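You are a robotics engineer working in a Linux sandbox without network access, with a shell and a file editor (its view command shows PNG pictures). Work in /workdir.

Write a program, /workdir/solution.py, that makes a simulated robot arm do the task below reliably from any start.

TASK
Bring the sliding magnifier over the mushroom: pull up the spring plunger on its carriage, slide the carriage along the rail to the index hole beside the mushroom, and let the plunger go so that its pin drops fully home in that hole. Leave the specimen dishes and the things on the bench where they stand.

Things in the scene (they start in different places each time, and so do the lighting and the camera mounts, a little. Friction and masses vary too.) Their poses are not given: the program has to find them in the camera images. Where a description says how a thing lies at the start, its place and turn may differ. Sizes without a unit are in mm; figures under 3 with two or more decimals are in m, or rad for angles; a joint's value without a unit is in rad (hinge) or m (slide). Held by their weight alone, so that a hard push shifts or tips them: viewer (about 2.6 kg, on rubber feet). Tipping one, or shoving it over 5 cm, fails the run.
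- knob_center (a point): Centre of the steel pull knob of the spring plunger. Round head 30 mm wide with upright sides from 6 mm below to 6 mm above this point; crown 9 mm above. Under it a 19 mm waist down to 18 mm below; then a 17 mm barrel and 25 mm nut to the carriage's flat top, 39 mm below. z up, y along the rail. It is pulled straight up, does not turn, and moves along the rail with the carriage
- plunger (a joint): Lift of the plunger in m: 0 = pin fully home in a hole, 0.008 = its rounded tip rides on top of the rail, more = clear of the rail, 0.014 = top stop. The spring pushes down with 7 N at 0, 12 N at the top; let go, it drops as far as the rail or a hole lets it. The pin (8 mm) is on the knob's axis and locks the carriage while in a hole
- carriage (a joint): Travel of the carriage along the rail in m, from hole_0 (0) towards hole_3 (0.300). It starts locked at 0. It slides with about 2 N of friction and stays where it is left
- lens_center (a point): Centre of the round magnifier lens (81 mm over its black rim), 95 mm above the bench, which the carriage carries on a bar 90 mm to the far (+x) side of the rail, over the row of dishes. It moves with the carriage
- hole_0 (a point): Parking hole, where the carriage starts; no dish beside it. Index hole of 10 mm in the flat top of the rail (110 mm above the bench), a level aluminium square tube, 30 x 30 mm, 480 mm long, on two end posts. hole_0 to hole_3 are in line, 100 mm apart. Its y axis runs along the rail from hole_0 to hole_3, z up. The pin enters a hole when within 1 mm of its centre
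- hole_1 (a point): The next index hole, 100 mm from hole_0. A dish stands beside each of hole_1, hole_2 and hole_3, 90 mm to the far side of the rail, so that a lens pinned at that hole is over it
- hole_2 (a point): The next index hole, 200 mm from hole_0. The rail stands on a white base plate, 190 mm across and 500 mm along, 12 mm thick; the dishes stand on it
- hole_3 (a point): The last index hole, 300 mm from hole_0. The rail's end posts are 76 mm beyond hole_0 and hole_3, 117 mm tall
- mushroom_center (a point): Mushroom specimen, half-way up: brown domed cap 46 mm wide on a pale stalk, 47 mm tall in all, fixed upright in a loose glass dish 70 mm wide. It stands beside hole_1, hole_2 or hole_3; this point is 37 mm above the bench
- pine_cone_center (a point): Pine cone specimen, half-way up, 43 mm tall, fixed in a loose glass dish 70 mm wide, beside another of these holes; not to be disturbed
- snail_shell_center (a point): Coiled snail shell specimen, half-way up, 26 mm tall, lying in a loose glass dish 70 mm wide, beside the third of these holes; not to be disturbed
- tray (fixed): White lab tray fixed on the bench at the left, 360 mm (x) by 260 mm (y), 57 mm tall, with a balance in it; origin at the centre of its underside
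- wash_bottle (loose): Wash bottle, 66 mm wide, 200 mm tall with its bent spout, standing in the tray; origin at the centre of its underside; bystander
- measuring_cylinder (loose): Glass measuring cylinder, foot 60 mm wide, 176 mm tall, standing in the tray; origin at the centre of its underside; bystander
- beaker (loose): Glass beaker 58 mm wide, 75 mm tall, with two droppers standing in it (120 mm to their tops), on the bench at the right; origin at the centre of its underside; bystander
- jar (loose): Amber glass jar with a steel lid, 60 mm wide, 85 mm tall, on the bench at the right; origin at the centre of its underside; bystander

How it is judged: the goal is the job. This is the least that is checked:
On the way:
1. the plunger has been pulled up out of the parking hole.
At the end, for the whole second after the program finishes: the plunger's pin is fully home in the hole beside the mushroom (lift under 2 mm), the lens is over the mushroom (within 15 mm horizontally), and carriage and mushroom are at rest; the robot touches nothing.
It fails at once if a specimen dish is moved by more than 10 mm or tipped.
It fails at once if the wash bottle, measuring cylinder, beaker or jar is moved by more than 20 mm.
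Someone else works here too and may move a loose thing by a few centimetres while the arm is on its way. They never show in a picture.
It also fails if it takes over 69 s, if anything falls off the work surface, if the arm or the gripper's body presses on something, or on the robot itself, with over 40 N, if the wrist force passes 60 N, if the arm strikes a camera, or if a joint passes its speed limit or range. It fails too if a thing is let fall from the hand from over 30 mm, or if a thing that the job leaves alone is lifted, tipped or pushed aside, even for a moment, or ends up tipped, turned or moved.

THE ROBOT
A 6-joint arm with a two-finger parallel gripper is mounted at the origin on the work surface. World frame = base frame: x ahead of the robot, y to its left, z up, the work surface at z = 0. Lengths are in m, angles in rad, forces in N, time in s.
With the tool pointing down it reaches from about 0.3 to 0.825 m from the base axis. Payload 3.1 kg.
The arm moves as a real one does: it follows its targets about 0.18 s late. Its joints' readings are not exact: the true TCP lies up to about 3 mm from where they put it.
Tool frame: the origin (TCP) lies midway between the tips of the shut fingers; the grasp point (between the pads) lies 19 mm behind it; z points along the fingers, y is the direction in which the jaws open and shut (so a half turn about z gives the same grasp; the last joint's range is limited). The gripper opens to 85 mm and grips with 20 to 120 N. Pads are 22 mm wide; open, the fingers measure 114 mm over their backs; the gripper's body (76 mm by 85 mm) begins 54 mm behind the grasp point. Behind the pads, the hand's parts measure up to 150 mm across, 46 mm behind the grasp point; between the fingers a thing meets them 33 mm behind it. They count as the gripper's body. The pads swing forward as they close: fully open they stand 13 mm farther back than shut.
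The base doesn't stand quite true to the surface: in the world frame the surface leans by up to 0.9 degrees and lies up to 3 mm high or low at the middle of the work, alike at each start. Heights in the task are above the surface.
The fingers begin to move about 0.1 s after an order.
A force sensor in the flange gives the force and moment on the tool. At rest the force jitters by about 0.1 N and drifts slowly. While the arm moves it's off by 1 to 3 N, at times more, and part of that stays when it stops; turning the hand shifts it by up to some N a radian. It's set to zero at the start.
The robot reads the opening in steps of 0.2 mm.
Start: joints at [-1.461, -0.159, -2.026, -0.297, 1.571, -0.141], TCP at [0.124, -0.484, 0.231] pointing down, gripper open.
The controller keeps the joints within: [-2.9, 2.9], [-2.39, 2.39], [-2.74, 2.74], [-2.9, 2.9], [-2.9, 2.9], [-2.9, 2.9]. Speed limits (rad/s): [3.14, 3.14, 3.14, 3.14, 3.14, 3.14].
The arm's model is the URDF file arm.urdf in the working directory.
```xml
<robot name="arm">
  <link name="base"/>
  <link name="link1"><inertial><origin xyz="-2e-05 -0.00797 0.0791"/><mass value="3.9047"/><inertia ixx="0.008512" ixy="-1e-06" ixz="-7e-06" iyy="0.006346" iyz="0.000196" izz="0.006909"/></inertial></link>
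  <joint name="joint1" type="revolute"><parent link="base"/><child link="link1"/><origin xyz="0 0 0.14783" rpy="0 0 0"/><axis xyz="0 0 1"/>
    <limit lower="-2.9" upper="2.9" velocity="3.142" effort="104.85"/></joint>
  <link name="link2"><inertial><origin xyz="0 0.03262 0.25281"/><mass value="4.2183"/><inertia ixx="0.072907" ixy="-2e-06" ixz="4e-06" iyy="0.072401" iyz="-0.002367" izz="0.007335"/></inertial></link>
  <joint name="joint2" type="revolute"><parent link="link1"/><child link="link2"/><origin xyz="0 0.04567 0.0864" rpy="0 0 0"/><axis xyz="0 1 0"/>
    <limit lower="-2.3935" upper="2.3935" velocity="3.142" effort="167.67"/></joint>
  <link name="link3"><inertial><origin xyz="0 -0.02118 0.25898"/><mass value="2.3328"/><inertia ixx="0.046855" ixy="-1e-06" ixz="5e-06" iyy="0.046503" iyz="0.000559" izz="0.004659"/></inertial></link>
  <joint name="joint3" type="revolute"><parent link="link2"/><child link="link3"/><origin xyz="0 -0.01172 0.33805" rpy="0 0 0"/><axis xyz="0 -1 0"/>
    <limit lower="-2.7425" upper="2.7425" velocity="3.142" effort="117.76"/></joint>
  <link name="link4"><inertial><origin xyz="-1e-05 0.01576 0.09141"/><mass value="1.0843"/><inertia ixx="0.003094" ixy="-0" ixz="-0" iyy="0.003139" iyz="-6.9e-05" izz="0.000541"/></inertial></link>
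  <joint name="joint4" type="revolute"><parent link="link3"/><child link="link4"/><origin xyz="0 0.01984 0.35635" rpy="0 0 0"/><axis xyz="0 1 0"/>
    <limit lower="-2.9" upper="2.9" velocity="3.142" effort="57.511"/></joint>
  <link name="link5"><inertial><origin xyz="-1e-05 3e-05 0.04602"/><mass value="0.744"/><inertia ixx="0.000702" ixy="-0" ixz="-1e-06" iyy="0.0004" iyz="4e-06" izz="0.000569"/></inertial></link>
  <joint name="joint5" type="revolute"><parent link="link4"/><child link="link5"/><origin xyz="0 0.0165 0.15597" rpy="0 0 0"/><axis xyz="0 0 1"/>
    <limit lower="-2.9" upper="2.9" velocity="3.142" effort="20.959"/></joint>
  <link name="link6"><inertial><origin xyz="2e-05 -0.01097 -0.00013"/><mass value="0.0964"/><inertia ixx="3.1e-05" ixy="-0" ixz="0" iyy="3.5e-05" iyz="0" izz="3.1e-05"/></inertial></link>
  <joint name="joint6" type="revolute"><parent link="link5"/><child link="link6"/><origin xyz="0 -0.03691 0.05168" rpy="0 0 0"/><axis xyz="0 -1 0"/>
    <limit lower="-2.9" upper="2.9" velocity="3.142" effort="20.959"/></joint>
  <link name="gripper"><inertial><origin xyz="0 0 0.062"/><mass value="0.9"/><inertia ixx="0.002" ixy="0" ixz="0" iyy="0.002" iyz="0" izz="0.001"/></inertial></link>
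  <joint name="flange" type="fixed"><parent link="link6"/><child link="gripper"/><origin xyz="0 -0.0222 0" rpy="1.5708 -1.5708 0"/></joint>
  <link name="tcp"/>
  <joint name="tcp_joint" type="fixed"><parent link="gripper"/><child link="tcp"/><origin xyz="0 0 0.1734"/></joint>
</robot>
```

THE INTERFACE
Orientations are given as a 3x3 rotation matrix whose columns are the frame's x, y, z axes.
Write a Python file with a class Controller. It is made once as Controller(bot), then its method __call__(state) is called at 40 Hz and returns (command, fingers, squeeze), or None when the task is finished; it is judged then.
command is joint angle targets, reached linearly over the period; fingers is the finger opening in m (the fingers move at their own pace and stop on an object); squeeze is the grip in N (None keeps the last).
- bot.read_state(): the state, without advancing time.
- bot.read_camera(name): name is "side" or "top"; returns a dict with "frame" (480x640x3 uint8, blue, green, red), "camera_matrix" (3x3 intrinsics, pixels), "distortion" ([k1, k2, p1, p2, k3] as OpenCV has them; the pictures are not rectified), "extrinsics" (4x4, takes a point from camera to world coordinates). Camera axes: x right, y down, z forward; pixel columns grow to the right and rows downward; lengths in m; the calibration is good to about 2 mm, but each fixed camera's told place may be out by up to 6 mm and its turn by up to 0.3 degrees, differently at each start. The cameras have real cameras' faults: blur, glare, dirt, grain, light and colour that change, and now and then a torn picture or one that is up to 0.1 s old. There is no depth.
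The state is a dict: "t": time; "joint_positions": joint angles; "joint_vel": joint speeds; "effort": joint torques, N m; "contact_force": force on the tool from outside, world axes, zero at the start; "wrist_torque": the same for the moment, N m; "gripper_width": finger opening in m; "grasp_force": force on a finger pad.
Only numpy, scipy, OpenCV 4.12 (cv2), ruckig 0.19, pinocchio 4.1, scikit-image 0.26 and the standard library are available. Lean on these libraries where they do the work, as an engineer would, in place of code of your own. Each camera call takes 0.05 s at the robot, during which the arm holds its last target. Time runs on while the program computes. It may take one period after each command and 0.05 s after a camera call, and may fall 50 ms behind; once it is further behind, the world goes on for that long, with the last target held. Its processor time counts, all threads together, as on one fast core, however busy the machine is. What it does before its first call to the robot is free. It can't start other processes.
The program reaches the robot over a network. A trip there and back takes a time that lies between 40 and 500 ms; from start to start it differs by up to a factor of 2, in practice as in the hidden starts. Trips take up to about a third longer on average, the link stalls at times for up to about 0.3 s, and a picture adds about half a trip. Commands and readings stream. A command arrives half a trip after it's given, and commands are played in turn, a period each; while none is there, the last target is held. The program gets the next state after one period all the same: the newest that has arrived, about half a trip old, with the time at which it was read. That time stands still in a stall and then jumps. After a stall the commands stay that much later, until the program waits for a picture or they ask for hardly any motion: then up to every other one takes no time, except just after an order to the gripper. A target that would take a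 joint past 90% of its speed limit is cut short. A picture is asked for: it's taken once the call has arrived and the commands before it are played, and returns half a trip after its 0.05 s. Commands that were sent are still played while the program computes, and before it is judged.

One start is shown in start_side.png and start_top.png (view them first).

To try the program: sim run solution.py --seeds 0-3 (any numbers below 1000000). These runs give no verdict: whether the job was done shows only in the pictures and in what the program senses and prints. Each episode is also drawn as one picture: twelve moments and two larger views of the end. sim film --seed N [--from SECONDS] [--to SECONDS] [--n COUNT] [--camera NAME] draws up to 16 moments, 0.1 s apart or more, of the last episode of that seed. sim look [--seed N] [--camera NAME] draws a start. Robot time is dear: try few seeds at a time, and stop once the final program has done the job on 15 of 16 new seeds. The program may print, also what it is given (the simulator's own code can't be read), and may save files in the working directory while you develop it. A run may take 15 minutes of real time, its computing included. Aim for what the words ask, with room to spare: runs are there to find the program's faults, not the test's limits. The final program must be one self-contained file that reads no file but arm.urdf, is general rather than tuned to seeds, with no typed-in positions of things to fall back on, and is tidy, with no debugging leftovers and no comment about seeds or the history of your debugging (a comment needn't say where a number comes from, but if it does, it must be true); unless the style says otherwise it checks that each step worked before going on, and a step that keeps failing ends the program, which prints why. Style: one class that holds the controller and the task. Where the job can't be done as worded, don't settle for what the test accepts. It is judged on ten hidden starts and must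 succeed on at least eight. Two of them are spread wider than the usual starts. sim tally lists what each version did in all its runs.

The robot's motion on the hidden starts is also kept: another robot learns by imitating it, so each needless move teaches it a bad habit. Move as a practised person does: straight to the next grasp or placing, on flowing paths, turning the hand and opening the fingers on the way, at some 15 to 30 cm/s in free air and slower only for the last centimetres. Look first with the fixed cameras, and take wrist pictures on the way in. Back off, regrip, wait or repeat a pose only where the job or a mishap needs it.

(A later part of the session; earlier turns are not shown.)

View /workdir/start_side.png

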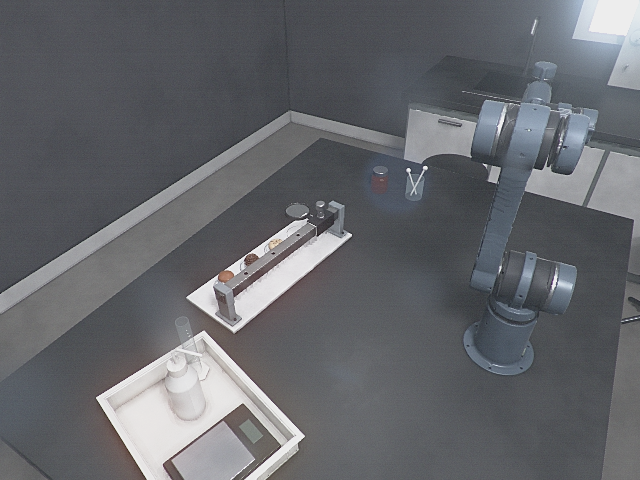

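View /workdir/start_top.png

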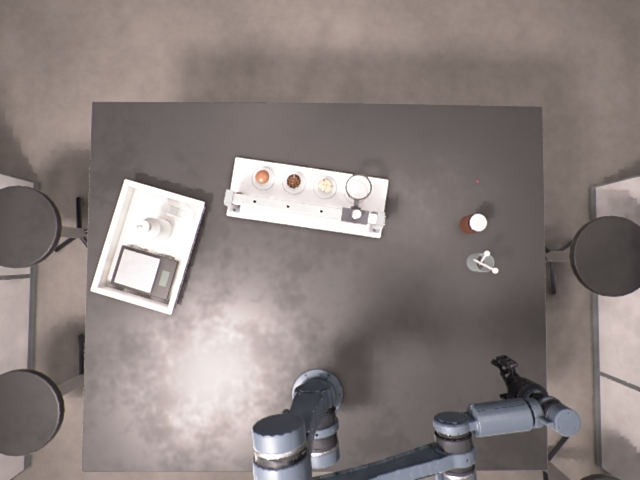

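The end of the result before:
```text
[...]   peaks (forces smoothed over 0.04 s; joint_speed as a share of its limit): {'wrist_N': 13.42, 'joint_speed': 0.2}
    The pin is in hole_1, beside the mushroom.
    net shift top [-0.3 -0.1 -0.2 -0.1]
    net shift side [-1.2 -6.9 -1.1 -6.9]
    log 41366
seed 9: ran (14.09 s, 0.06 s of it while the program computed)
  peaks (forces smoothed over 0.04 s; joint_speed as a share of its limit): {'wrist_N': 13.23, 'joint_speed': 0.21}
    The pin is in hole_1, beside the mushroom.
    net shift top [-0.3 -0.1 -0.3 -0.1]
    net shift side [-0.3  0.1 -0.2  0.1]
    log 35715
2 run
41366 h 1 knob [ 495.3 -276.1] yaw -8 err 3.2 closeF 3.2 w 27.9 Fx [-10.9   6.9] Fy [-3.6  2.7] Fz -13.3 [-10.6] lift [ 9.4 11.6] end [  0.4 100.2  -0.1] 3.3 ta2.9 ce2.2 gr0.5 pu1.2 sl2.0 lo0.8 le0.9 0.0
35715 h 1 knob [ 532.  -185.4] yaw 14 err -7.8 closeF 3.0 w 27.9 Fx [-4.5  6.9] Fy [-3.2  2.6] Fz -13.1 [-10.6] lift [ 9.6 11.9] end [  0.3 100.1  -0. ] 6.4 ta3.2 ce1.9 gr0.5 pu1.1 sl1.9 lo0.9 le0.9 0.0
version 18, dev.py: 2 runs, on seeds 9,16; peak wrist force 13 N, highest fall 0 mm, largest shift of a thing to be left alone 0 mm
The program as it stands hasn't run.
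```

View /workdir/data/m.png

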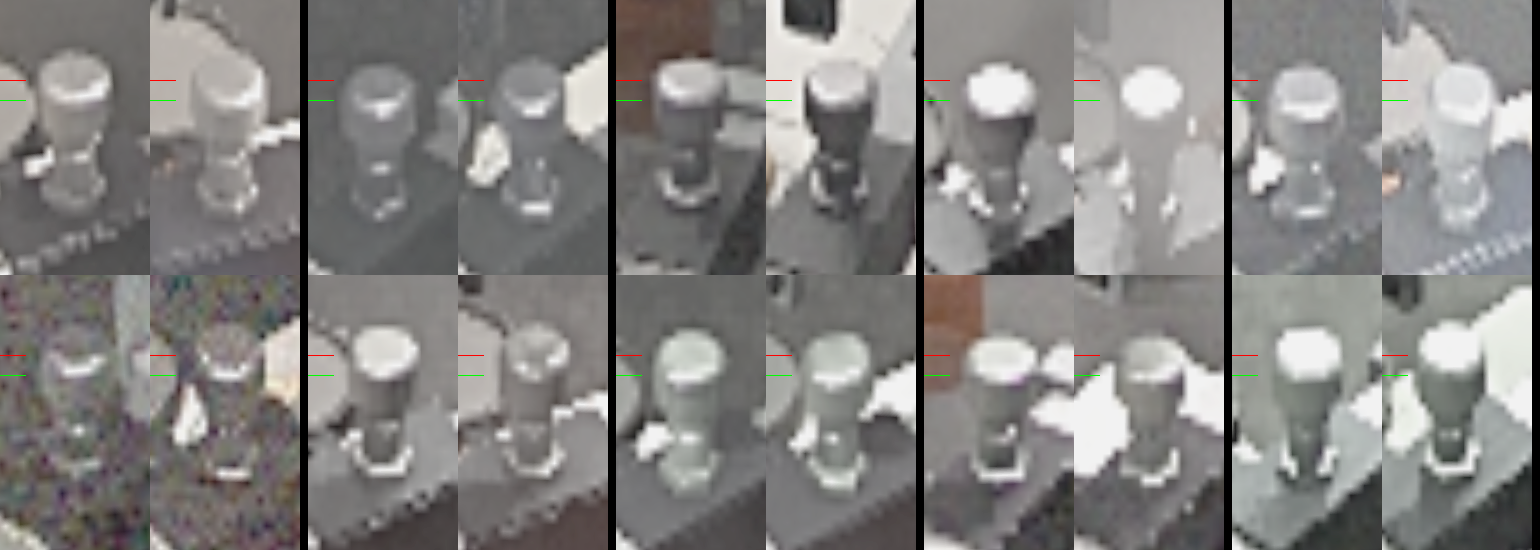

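```bash
cd /workdir; sed -n '1,345p' solution.py; awk 'length>120' solution.py; grep -n -i -e seed -e dbg -e print solution.py
```

```bash
cd /workdir; sim run solution.py --seeds 1000-1007 | grep -v printed; sim tally | tail -2
```

```text
"""Slide the magnifier over the mushroom and pin it there.

The fixed cameras give the viewer's pose and the mushroom's hole. The fingers find the knob's
exact place by touch, and the target hole is measured off from there. The knob stays in the grip
until the joints show that its pin has gone down into that hole.

Viewer frame: origin on the bench under hole_0, y along the rail, x towards the dishes, z up.
Units are m, rad, N and s.
"""
from collections import deque

import cv2
import numpy as np
import pinocchio as pin
from ruckig import InputParameter, Ruckig, Trajectory
from scipy.optimize import least_squares

PERIOD = 0.025
UP = np.array([0.0, 0.0, 1.0])

# The viewer, in its own frame.
PITCH = 0.100
RAIL_TOP = 0.110
HOLE_PLAY = 0.001
TIP_CATCH = 0.0023  # from this near, the pin's rounded tip draws it into the hole
KNOB = np.array([0.0, 0.0, 0.156])
KNOB_WIDTH = 0.030
PLATE_CENTRE = np.array([0.050, 0.150, 0.012])
PLATE_HALF = np.array([0.095, 0.250, 0.0])
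DISH_OFFSET = 0.090
SPRING_PRELOAD, SPRING_RATE = 7.0, 5.0 / 0.014
SLIDE_FRICTION = 2.5

# The rig.
BENCH = np.array([-0.0015, 0.0035, -0.0075])  # the surface's height and its lean about x and y
PAD_SETBACK = 0.020  # from the TCP to the middle of pads that hold the knob
SENSOR_LEVER = 0.177  # from the force sensor to the middle of the pads
GRIP_STIFFNESS = 10000.0  # of hand and viewer when the pin is pressed on the rail
REACTION_TIME = 0.65  # from a command until the readings show its effect
RUN_ON = 0.1  # time for which a slowing arm keeps its speed, in effect
SERVO_GAIN = np.array([1450.0, 2400.0, 1680.0, 800.0, 400.0, 400.0])
JOINT_FRICTION = np.array([4.0, 8.0, 8.0, 3.0, 0.9, 0.9])
PRESLIDING = 0.0003  # joint travel over which its friction builds up
INTEGRATOR_TIME = 0.24
INTEGRATOR_CUTOUT = 4.0  # sideways force on the hand that stops the servos' integrators
KEPT_SHARE = np.array([0.25, 0.55, 0.55, 0.55, 0.25, 0.25])  # see Controller.servo

# The job.
HOVER = 0.050  # of the pads above the knob's centre
OPENING = 0.056
LOOSE_OPENING = 0.033
SQUEEZE = 45.0
LIFT = 0.011  # midway between riding on the rail and the top stop
CLEAR_LIFT = 0.0093  # above this the pin is clear of the rail
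SEATED_LIFT = 0.004  # below this the pin is inside a hole
JAM_FORCE = 12.0
OUTLINE_SHARE = 0.5  # of the plate's outline that a usable picture shows
TRIES = 3


class Controller:
    """Finds the viewer, then pulls, slides and seats its plunger.

    The task's steps are generators: they set goal, turn, opening and load, and yield each period.
    """

    def __init__(self, bot):
        cv2.setNumThreads(1)
        self.model = pin.buildModelFromUrdf("arm.urdf")
        tcp = self.model.frames[self.model.getFrameId("tcp")]
        placement = tcp.placement * pin.SE3(np.eye(3), -PAD_SETBACK * UP)
        self.pads = self.model.addFrame(pin.Frame("pads", tcp.parentJoint, placement, pin.FrameType.OP_FRAME))
        self.data = self.model.createData()
        self.outline = self.plate_outline()

        self.bot = bot
        self.state = bot.read_state()
        self.joints = np.array(self.state["joint_positions"])
        self.goal, self.turn = self.forward(self.joints)
        self.hand = self.goal  # where the readings put the pads
        self.opening = self.state["gripper_width"]
        self.zero_force = self.zero_moment = np.zeros(3)

        self.load = np.zeros(3)  # force expected on the pads
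        self.slip = np.zeros(6)  # signed share of its friction that each joint works against
        self.torque = np.zeros(6)  # what the servos must give on top of gravity
        self.offset = np.zeros(6)
        self.kept = deque(np.zeros(6) for _ in self.times(REACTION_TIME))

        self.hole = self.last_view = None
        self.across = self.along = self.normal = None  # the viewer's axes
        self.knob = None  # where the cameras put the knob
        self.home = None  # where the pads hold it with its pin home in hole_0
        self.steps = self.task()

    def __call__(self, state):
        self.state = state
        self.hand = self.forward(state["joint_positions"])[0]
        try:
            next(self.steps)
        except StopIteration:
            return None
        return self.servo(), self.opening, SQUEEZE

    # -------------------------------------------------------------------- task

    def task(self):
        try:
            self.survey()
            yield from self.take_knob()
            yield from self.shift_carriage()
            print(f"The pin is in hole_{self.hole}, beside the mushroom.")
        except RuntimeError as why:
            print(f"Stopped: {why}.")
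        if self.opening < OPENING:
            yield from self.let_go()

    def survey(self):
        """Find the viewer, and the first time also the mushroom's hole.

        Both cameras should see it and agree; the last try makes do with the clearer one.
        """
        for attempt in range(TRIES):
            shots = [self.photograph("top"), self.photograph("side")]
            rough = self.search_plate(shots, range(-70, 71, 2))
            fits = [(shot, *self.fit_outline(shot, rough)) for shot in shots]
            views = [(shot, pose) for shot, pose, share in fits if share > OUTLINE_SHARE]
            if len(views) < 2 or not self.alike(views[0][1], views[1][1], 0.030):
                if attempt < TRIES - 1 or not views:
                    continue
                views = [max(fits, key=lambda fit: fit[2])[:2]]
            self.hole = self.hole or self.find_mushroom(views)
            if self.hole:
                self.last_view = views[-1]
                pose = self.fit_viewer(views)
                self.across, self.along, self.normal = self.placed(pose)[0].T
                self.knob = self.to_world(pose, KNOB)
                return
        raise RuntimeError("the cameras do not show the viewer and its mushroom clearly")

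    def viewer_in_place(self):
        """Look again, in case someone has moved the viewer."""
        old_shot, old_pose = self.last_view
        shot = self.photograph(old_shot["camera"])
        rough = self.search_plate([shot], np.degrees(old_pose[2]) + np.arange(-4, 5, 2))
        pose, share = self.fit_outline(shot, rough)
        return share > OUTLINE_SHARE and self.alike(pose, old_pose, 0.008)

    def take_knob(self):
        """Come over the knob with the jaws along the rail, look again, go down and grip it."""
        self.opening = OPENING
        for attempt in range(TRIES):
            if attempt:
                self.survey()
            jaws = np.copysign(1.0, self.along @ self.turn[:, 1]) * self.along
            turn = np.c_[np.cross(self.normal, jaws), jaws, -self.normal]
            yield from self.move(self.knob + HOVER * self.normal, 0.30, 0.7, turn)
            if not self.viewer_in_place():
                continue
            yield from self.move(self.knob - 0.004 * self.normal, 0.15, 0.4)
            if (yield from self.centre_on_knob()) and (yield from self.grip()):
                return
            yield from self.let_go()
        raise RuntimeError("the fingers do not get hold of the knob")

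    def centre_on_knob(self):
        """Close gently; the first finger to touch shows where the knob's middle is.

        Returns False if the hand has come down on top of something.
        """
        self.home, untouched = None, deque(maxlen=4)
        for _ in self.times(3.0):
            if self.state["contact_force"][2] > JAM_FORCE:
                return False
            gap = (self.state["gripper_width"] - KNOB_WIDTH) / 2
            push = self.felt() @ self.along
            if self.state["grasp_force"] < 0.02:
                untouched.append((self.state["contact_force"], self.state["wrist_torque"]))
                self.zero_force, self.zero_moment = np.mean(untouched, axis=0)
            elif untouched and abs(push) > 0.25:
                self.home = self.hand + np.sign(push) * gap * self.along
                # The finger pushes the carriage a little way within the pin's play.
                shift = (self.home - self.goal) @ self.along - np.sign(push) * HOLE_PLAY / 2
                rise = min(0.7 * abs(shift), 0.004)  # as in close_gently
                yield from self.move(self.goal + shift * self.along + rise * self.normal, 0.04, 0.4)
                for _ in self.times(0.35):
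                    yield self.close_gently()
                break
            if self.state["gripper_width"] < LOOSE_OPENING + 0.001:
                break
            yield self.close_gently()
        return True

    def close_gently(self):
        """Close a little and rise a little, which leaves the joints' friction set for the pull."""
        self.opening = max(self.opening - 0.018 * PERIOD, LOOSE_OPENING)
        self.goal = self.goal + 0.002 * PERIOD * self.normal

    def grip(self):
        """Clamp; tell whether the knob is held."""
        self.opening = KNOB_WIDTH - 0.010
        for _ in self.times(2.0):
            if self.state["grasp_force"] > 0.8 * SQUEEZE:
                pushed = 0.0 if self.home is None else (self.hand - self.home) @ self.along
                self.home = self.hand - np.clip(pushed, -HOLE_PLAY, HOLE_PLAY) * self.along
                return abs(self.state["gripper_width"] - KNOB_WIDTH) < 0.004
            yield
        return False

    def shift_carriage(self):
        """Pull, slide and seat the pin; if it misses the hole, try a little to either side."""
        for beside in (0.0, -0.003, 0.003, -0.006, 0.006):
            yield from self.pull()
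            yield from self.slide(self.hole * PITCH + beside)
            if (yield from self.lower()):
                return
        raise RuntimeError("the pin does not find the hole")

    def pull(self):
        """Draw the plunger up until its pin is clear of the rail."""
        self.start_from_rest()
        start, rise = self.goal, max(LIFT - self.lift(), 0.001)
        for done in self.profile(rise, 0.03, 0.12):
            self.goal = start + done * self.normal
            self.expect_load(LIFT - rise + done)
            yield
        for waited in self.times(4.0):
            if self.lift() > CLEAR_LIFT and self.tension() > SPRING_PRELOAD:
                return
            if waited > REACTION_TIME:
                self.keep_level()
            yield
        raise RuntimeError("the plunger does not come up")

    def slide(self, travel):
        """Carry the raised plunger along the rail until the joints show it at the given travel."""
        way = travel - (self.goal - self.home) @ self.along
        self.expect_load(LIFT, np.sign(way))
        places = self.profile(abs(way), 0.15, 0.2)
        for done, step in zip(places, np.diff(places, prepend=0.0)):
            if abs(self.felt() @ self.along) > JAM_FORCE:
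                self.goal = self.hand
                raise RuntimeError("the carriage does not slide")
            if done > 0.02:
                self.keep_level()
            self.goal = self.goal + np.sign(way) * step * self.along
            yield
        for waited in self.times(5.0):
            speed = self.along @ self.jacobian(self.state["joint_positions"])[:3] @ self.state["joint_vel"]
            miss = travel - (self.hand - self.home) @ self.along - RUN_ON * speed
            if abs(miss) < TIP_CATCH and abs(speed) < 0.02:
                return
            if waited > REACTION_TIME and abs(speed) < 0.005:
                self.goal = self.goal + 0.9 * PERIOD * np.clip(miss, -0.004, 0.004) * self.along
                self.keep_level()
            yield
        raise RuntimeError("the carriage does not come to rest at the hole")

    def lower(self):
        """Let the held plunger down; tell whether its pin goes into a hole."""
        start = self.goal
        for done in self.profile(LIFT - 0.001, 0.03, 0.12):
            self.goal = start - done * self.normal
            self.expect_load(LIFT - done)
            yield
        for waited in self.times(3.0):
            if self.lift() + max(-self.tension(), 0.0) / GRIP_STIFFNESS < SEATED_LIFT:
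                return True
            if waited > REACTION_TIME:
                if self.tension() < 0:
                    break
                self.goal = self.goal - 0.006 * PERIOD * self.normal
            yield
        return False

    def let_go(self):
        """Open the fingers, then rise clear of the knob."""
        self.opening, self.load = OPENING, np.zeros(3)
        for _ in self.times(0.075):
            yield
        yield from self.move(self.goal + (HOVER + 0.010) * UP, 0.2, 0.6)

    def lift(self):
        return (self.hand - self.home) @ self.normal

    def tension(self):
        return -self.felt() @ self.normal

    def keep_level(self):
        """Trim the goal towards the wanted lift, and give way to a load across the rail."""
        rise = 0.7 * np.clip(LIFT - self.lift(), -0.004, 0.004)
        force, stray = self.felt() @ self.across, (self.hand - self.home) @ self.across
        # The force levels off once the viewer slips, so straying against it counts as well.
        give = 0.00015 * force - (0.7 * stray if force * stray < 0 else 0.0)
        self.goal = self.goal + PERIOD * (rise * self.normal + give * self.across)

    def expect_load(self, lift, sense=0.0):
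        """Expect the spring's pull at this lift, and the drag of sliding in this sense."""
        spring = SPRING_PRELOAD + SPRING_RATE * max(lift, 0.0)
        self.load = -spring * self.normal - SLIDE_FRICTION * sense * self.along

    # --------------------------------------------------------------------- arm

    def forward(self, joints):
        """Place and orientation of the point between the pads."""
        pin.framesForwardKinematics(self.model, self.data, np.asarray(joints))
        frame = self.data.oMf[self.pads]
        return frame.translation.copy(), frame.rotation.copy()

    def jacobian(self, joints):
        return pin.computeFrameJacobian(self.model, self.data, np.asarray(joints), self.pads, pin.LOCAL_WORLD_ALIGNED)

    def servo(self):
        """Joint targets that put the pads at the goal in spite of joint friction and load.

        The joint servos are springs with an integrator that stops while the hand presses sideways.
        Each change in the torque needed is asked for at once as a target offset, which is taken
        back as the integrators take the torque over. With the knob in hand they may stop at any
        moment, so a share of the offset is kept until the readings have shown whether they did.
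        """
        joints = self.joints
        for _ in range(3):
            place, turn = self.forward(joints)
            error = np.r_[self.goal - place, pin.log3(self.turn @ turn.T)]
            joints = joints + np.linalg.solve(self.jacobian(joints), error)
        self.slip = np.clip(self.slip + (joints - self.joints) / PRESLIDING, -1, 1)
        self.joints = joints

        needed = JOINT_FRICTION * self.slip - self.jacobian(joints)[:3].T @ self.load
        change = 0.4 * (needed - self.torque)
        self.torque = self.torque + change

        holding = self.load.any()
        pressing = np.linalg.norm(self.felt()[:2]) if holding else 0.0
        integrating = np.clip((INTEGRATOR_CUTOUT - pressing) / 2 + 0.5, 0, 1)
        kept = holding * KEPT_SHARE * change / SERVO_GAIN
        self.kept.append(kept)
        self.offset *= 1 - integrating * PERIOD / INTEGRATOR_TIME
        self.offset += change / SERVO_GAIN - kept + self.kept.popleft()
        return joints + self.offset + sum(self.kept)

    def start_from_rest(self):
        """Move the goal to the resting hand, and set the friction model from the joints' torques."""
        joints = np.asarray(self.state["joint_positions"])
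        self.torque = self.state["effort"] - pin.computeGeneralizedGravity(self.model, self.data, joints)
112:            print(f"The pin is in hole_{self.hole}, beside the mushroom.")
114:            print(f"Stopped: {why}.")
```

```text
seed 1000: ran (16.88 s, 0.06 s of it while the program computed)
  peaks (forces smoothed over 0.04 s; joint_speed as a share of its limit): {'wrist_N': 13.01, 'joint_speed': 0.22}
    The pin is in hole_3, beside the mushroom.
seed 1001: ran (15.57 s, 0.07 s of it while the program computed)
  peaks (forces smoothed over 0.04 s; joint_speed as a share of its limit): {'wrist_N': 13.34, 'joint_speed': 0.46}
    The pin is in hole_3, beside the mushroom.
seed 1002: ran (15.0 s)
  peaks (forces smoothed over 0.04 s; joint_speed as a share of its limit): {'wrist_N': 14.02, 'joint_speed': 0.21}
    The pin is in hole_2, beside the mushroom.
seed 1003: ran (13.49 s)
  peaks (forces smoothed over 0.04 s; joint_speed as a share of its limit): {'wrist_N': 13.36, 'joint_speed': 0.2}
    The pin is in hole_2, beside the mushroom.
seed 1004: ran (14.61 s, 0.06 s of it while the program computed)
  peaks (forces smoothed over 0.04 s; joint_speed as a share of its limit): {'wrist_N': 13.16, 'joint_speed': 0.21}
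    The pin is in hole_1, beside the mushroom.
seed 1005: ran (15.92 s, 0.09 s of it while the program computed)
  peaks (forces smoothed over 0.04 s; joint_speed as a share of its limit): {'wrist_N': 13.97, 'joint_speed': 0.23}
    The pin is in hole_3, beside the mushroom.
seed 1006: ran (13.55 s, 0.05 s of it while the program computed)
  peaks (forces smoothed over 0.04 s; joint_speed as a share of its limit): {'wrist_N': 13.01, 'joint_speed': 0.24}
    The pin is in hole_2, beside the mushroom.
seed 1007: ran (12.86 s)
  peaks (forces smoothed over 0.04 s; joint_speed as a share of its limit): {'wrist_N': 14.09, 'joint_speed': 0.21}
    The pin is in hole_1, beside the mushroom.
seed 1000 drawn, picture: /workdir/pics/film_64_1000.png
seed 1001 drawn, picture: /workdir/pics/film_64_1001.png
seed 1002 drawn, picture: /workdir/pics/film_64_1002.png
seed 1003 drawn, picture: /workdir/pics/film_64_1003.png
seed 1004 drawn, picture: /workdir/pics/film_64_1004.png
seed 1005 drawn, picture: /workdir/pics/film_64_1005.png
seed 1006 drawn, picture: /workdir/pics/film_64_1006.png
seed 1007 drawn, picture: /workdir/pics/film_64_1007.png
8 run
version 18, dev.py: 2 runs, on seeds 9,16; peak wrist force 13 N, highest fall 0 mm, largest shift of a thing to be left alone 0 mm
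version 19, solution.py as it stands: 8 runs, on seeds 1000-1007; peak wrist force 14 N, highest fall 0 mm, largest shift of a thing to be left alone 1 mm
```

```bash
cd /workdir; sim run solution.py --seeds 1008-1015 | grep -v -e printed -e drawn; sim tally | tail -1; python -c "
import cv2,numpy as np,glob
ims=[cv2.imread(sorted(glob.glob('pics/film_*_%d.png'%s))[-1]) for s in range(1000,1016)]
def crop(im,s,b): 
    c=cv2.resize(im[b[0]:b[1],b[2]:b[3]],(400,300),interpolation=cv2.INTER_CUBIC); cv2.putText(c,str(s),(4,16),0,.55,(0,255,255)); return c
for n,b in (('m',(780,990,160,440)),('m2',(800,1025,720,1020))):
    c=[crop(im,1000+i,b) for i,im in enumerate(ims)]
    cv2.imwrite('data/%s.png'%n,np.vstack([np.hstack(c[4*r:4*r+4]) for r in range(4)]))"
```

View /workdir/data/m.png

View /workdir/data/m2.png

```text
seed 1008: ran (16.12 s, 0.06 s of it while the program computed)
  peaks (forces smoothed over 0.04 s; joint_speed as a share of its limit): {'wrist_N': 13.24, 'joint_speed': 0.21}
    The pin is in hole_2, beside the mushroom.
seed 1009: ran (16.1 s, 0.07 s of it while the program computed)
  peaks (forces smoothed over 0.04 s; joint_speed as a share of its limit): {'wrist_N': 14.08, 'joint_speed': 0.22}
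    The pin is in hole_2, beside the mushroom.
seed 1010: ran (14.25 s, 0.05 s of it while the program computed)
  peaks (forces smoothed over 0.04 s; joint_speed as a share of its limit): {'wrist_N': 12.9, 'joint_speed': 0.44}
    The pin is in hole_1, beside the mushroom.
seed 1011: ran (15.97 s, 0.08 s of it while the program computed)
  peaks (forces smoothed over 0.04 s; joint_speed as a share of its limit): {'wrist_N': 13.5, 'joint_speed': 0.21}
    The pin is in hole_2, beside the mushroom.
seed 1012: ran (14.23 s)
  peaks (forces smoothed over 0.04 s; joint_speed as a share of its limit): {'wrist_N': 13.85, 'joint_speed': 0.2}
    The pin is in hole_3, beside the mushroom.
seed 1013: ran (13.57 s)
  peaks (forces smoothed over 0.04 s; joint_speed as a share of its limit): {'wrist_N': 12.87, 'joint_speed': 0.19}
    The pin is in hole_2, beside the mushroom.
seed 1014: ran (15.37 s, 0.06 s of it while the program computed)
  peaks (forces smoothed over 0.04 s; joint_speed as a share of its limit): {'wrist_N': 12.64, 'joint_speed': 0.39}
    The pin is in hole_1, beside the mushroom.
seed 1015: ran (14.58 s)
  peaks (forces smoothed over 0.04 s; joint_speed as a share of its limit): {'wrist_N': 13.22, 'joint_speed': 0.24}
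    The pin is in hole_1, beside the mushroom.
8 run
version 19, solution.py as it stands: 16 runs, on seeds 1000-1015; peak wrist force 14 N, highest fall 0 mm, largest shift of a thing to be left alone 1 mm
```

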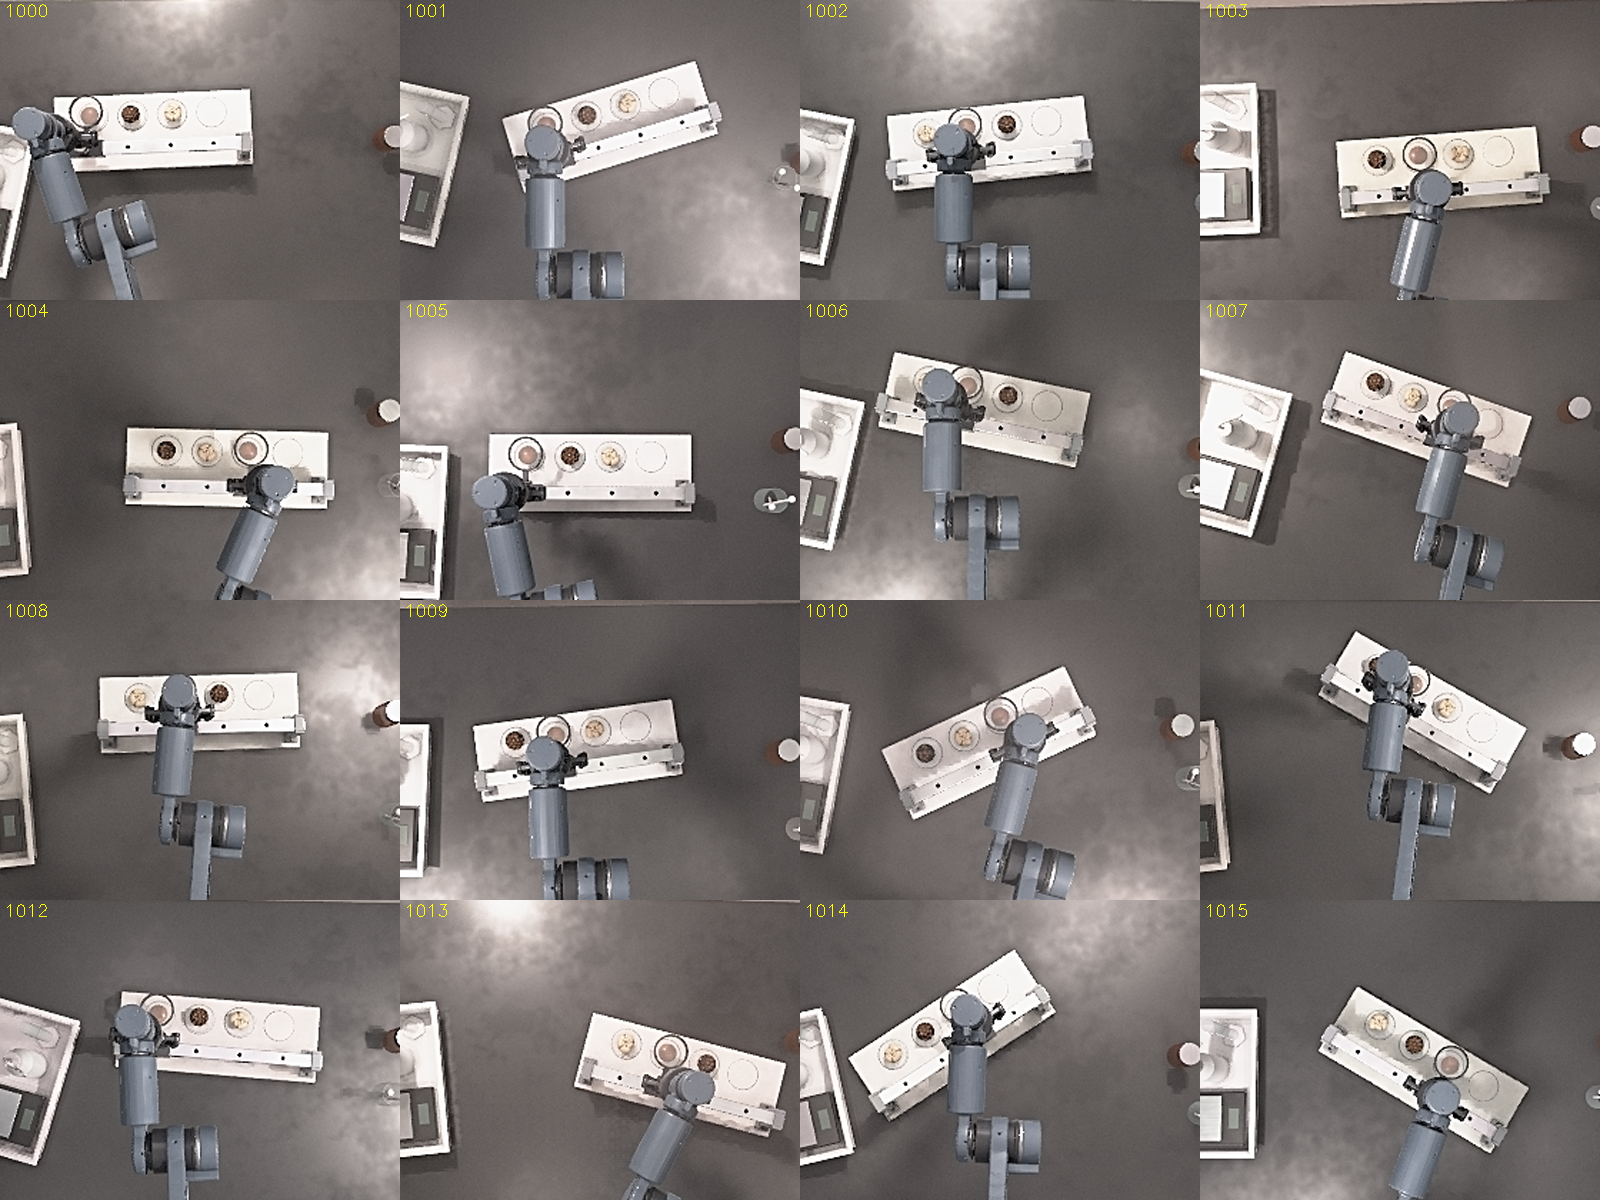

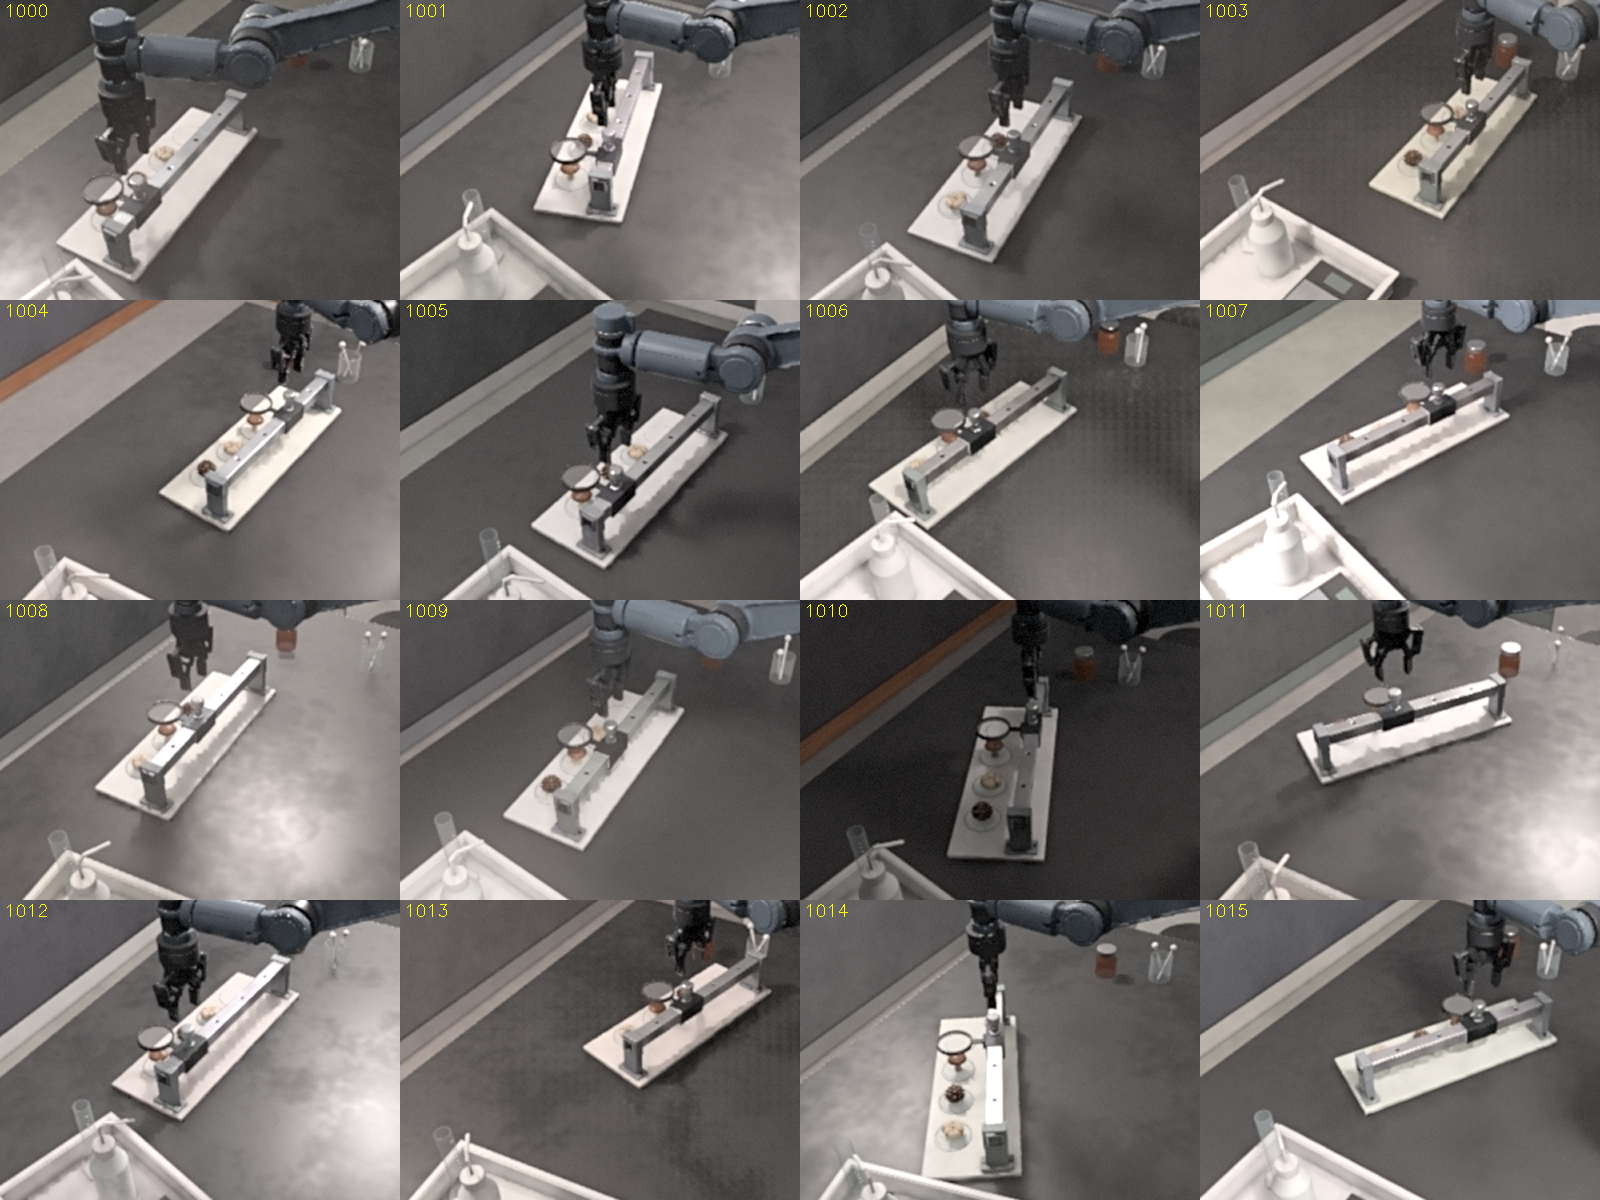

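```bash
cd /workdir; mkdir -p scratch; for f in *.py *.txt *.sh; do [ $f != solution.py ] && mv $f scratch/; done; mv data scratch/; rm -rf __pycache__; ls; sim tally | tail -1
```

```text
arm.urdf
pics
scratch
solution.py
start_side.png
start_top.png
version 19, solution.py as it stands: 16 runs, on seeds 1000-1015; peak wrist force 14 N, highest fall 0 mm, largest shift of a thing to be left alone 1 mm
```

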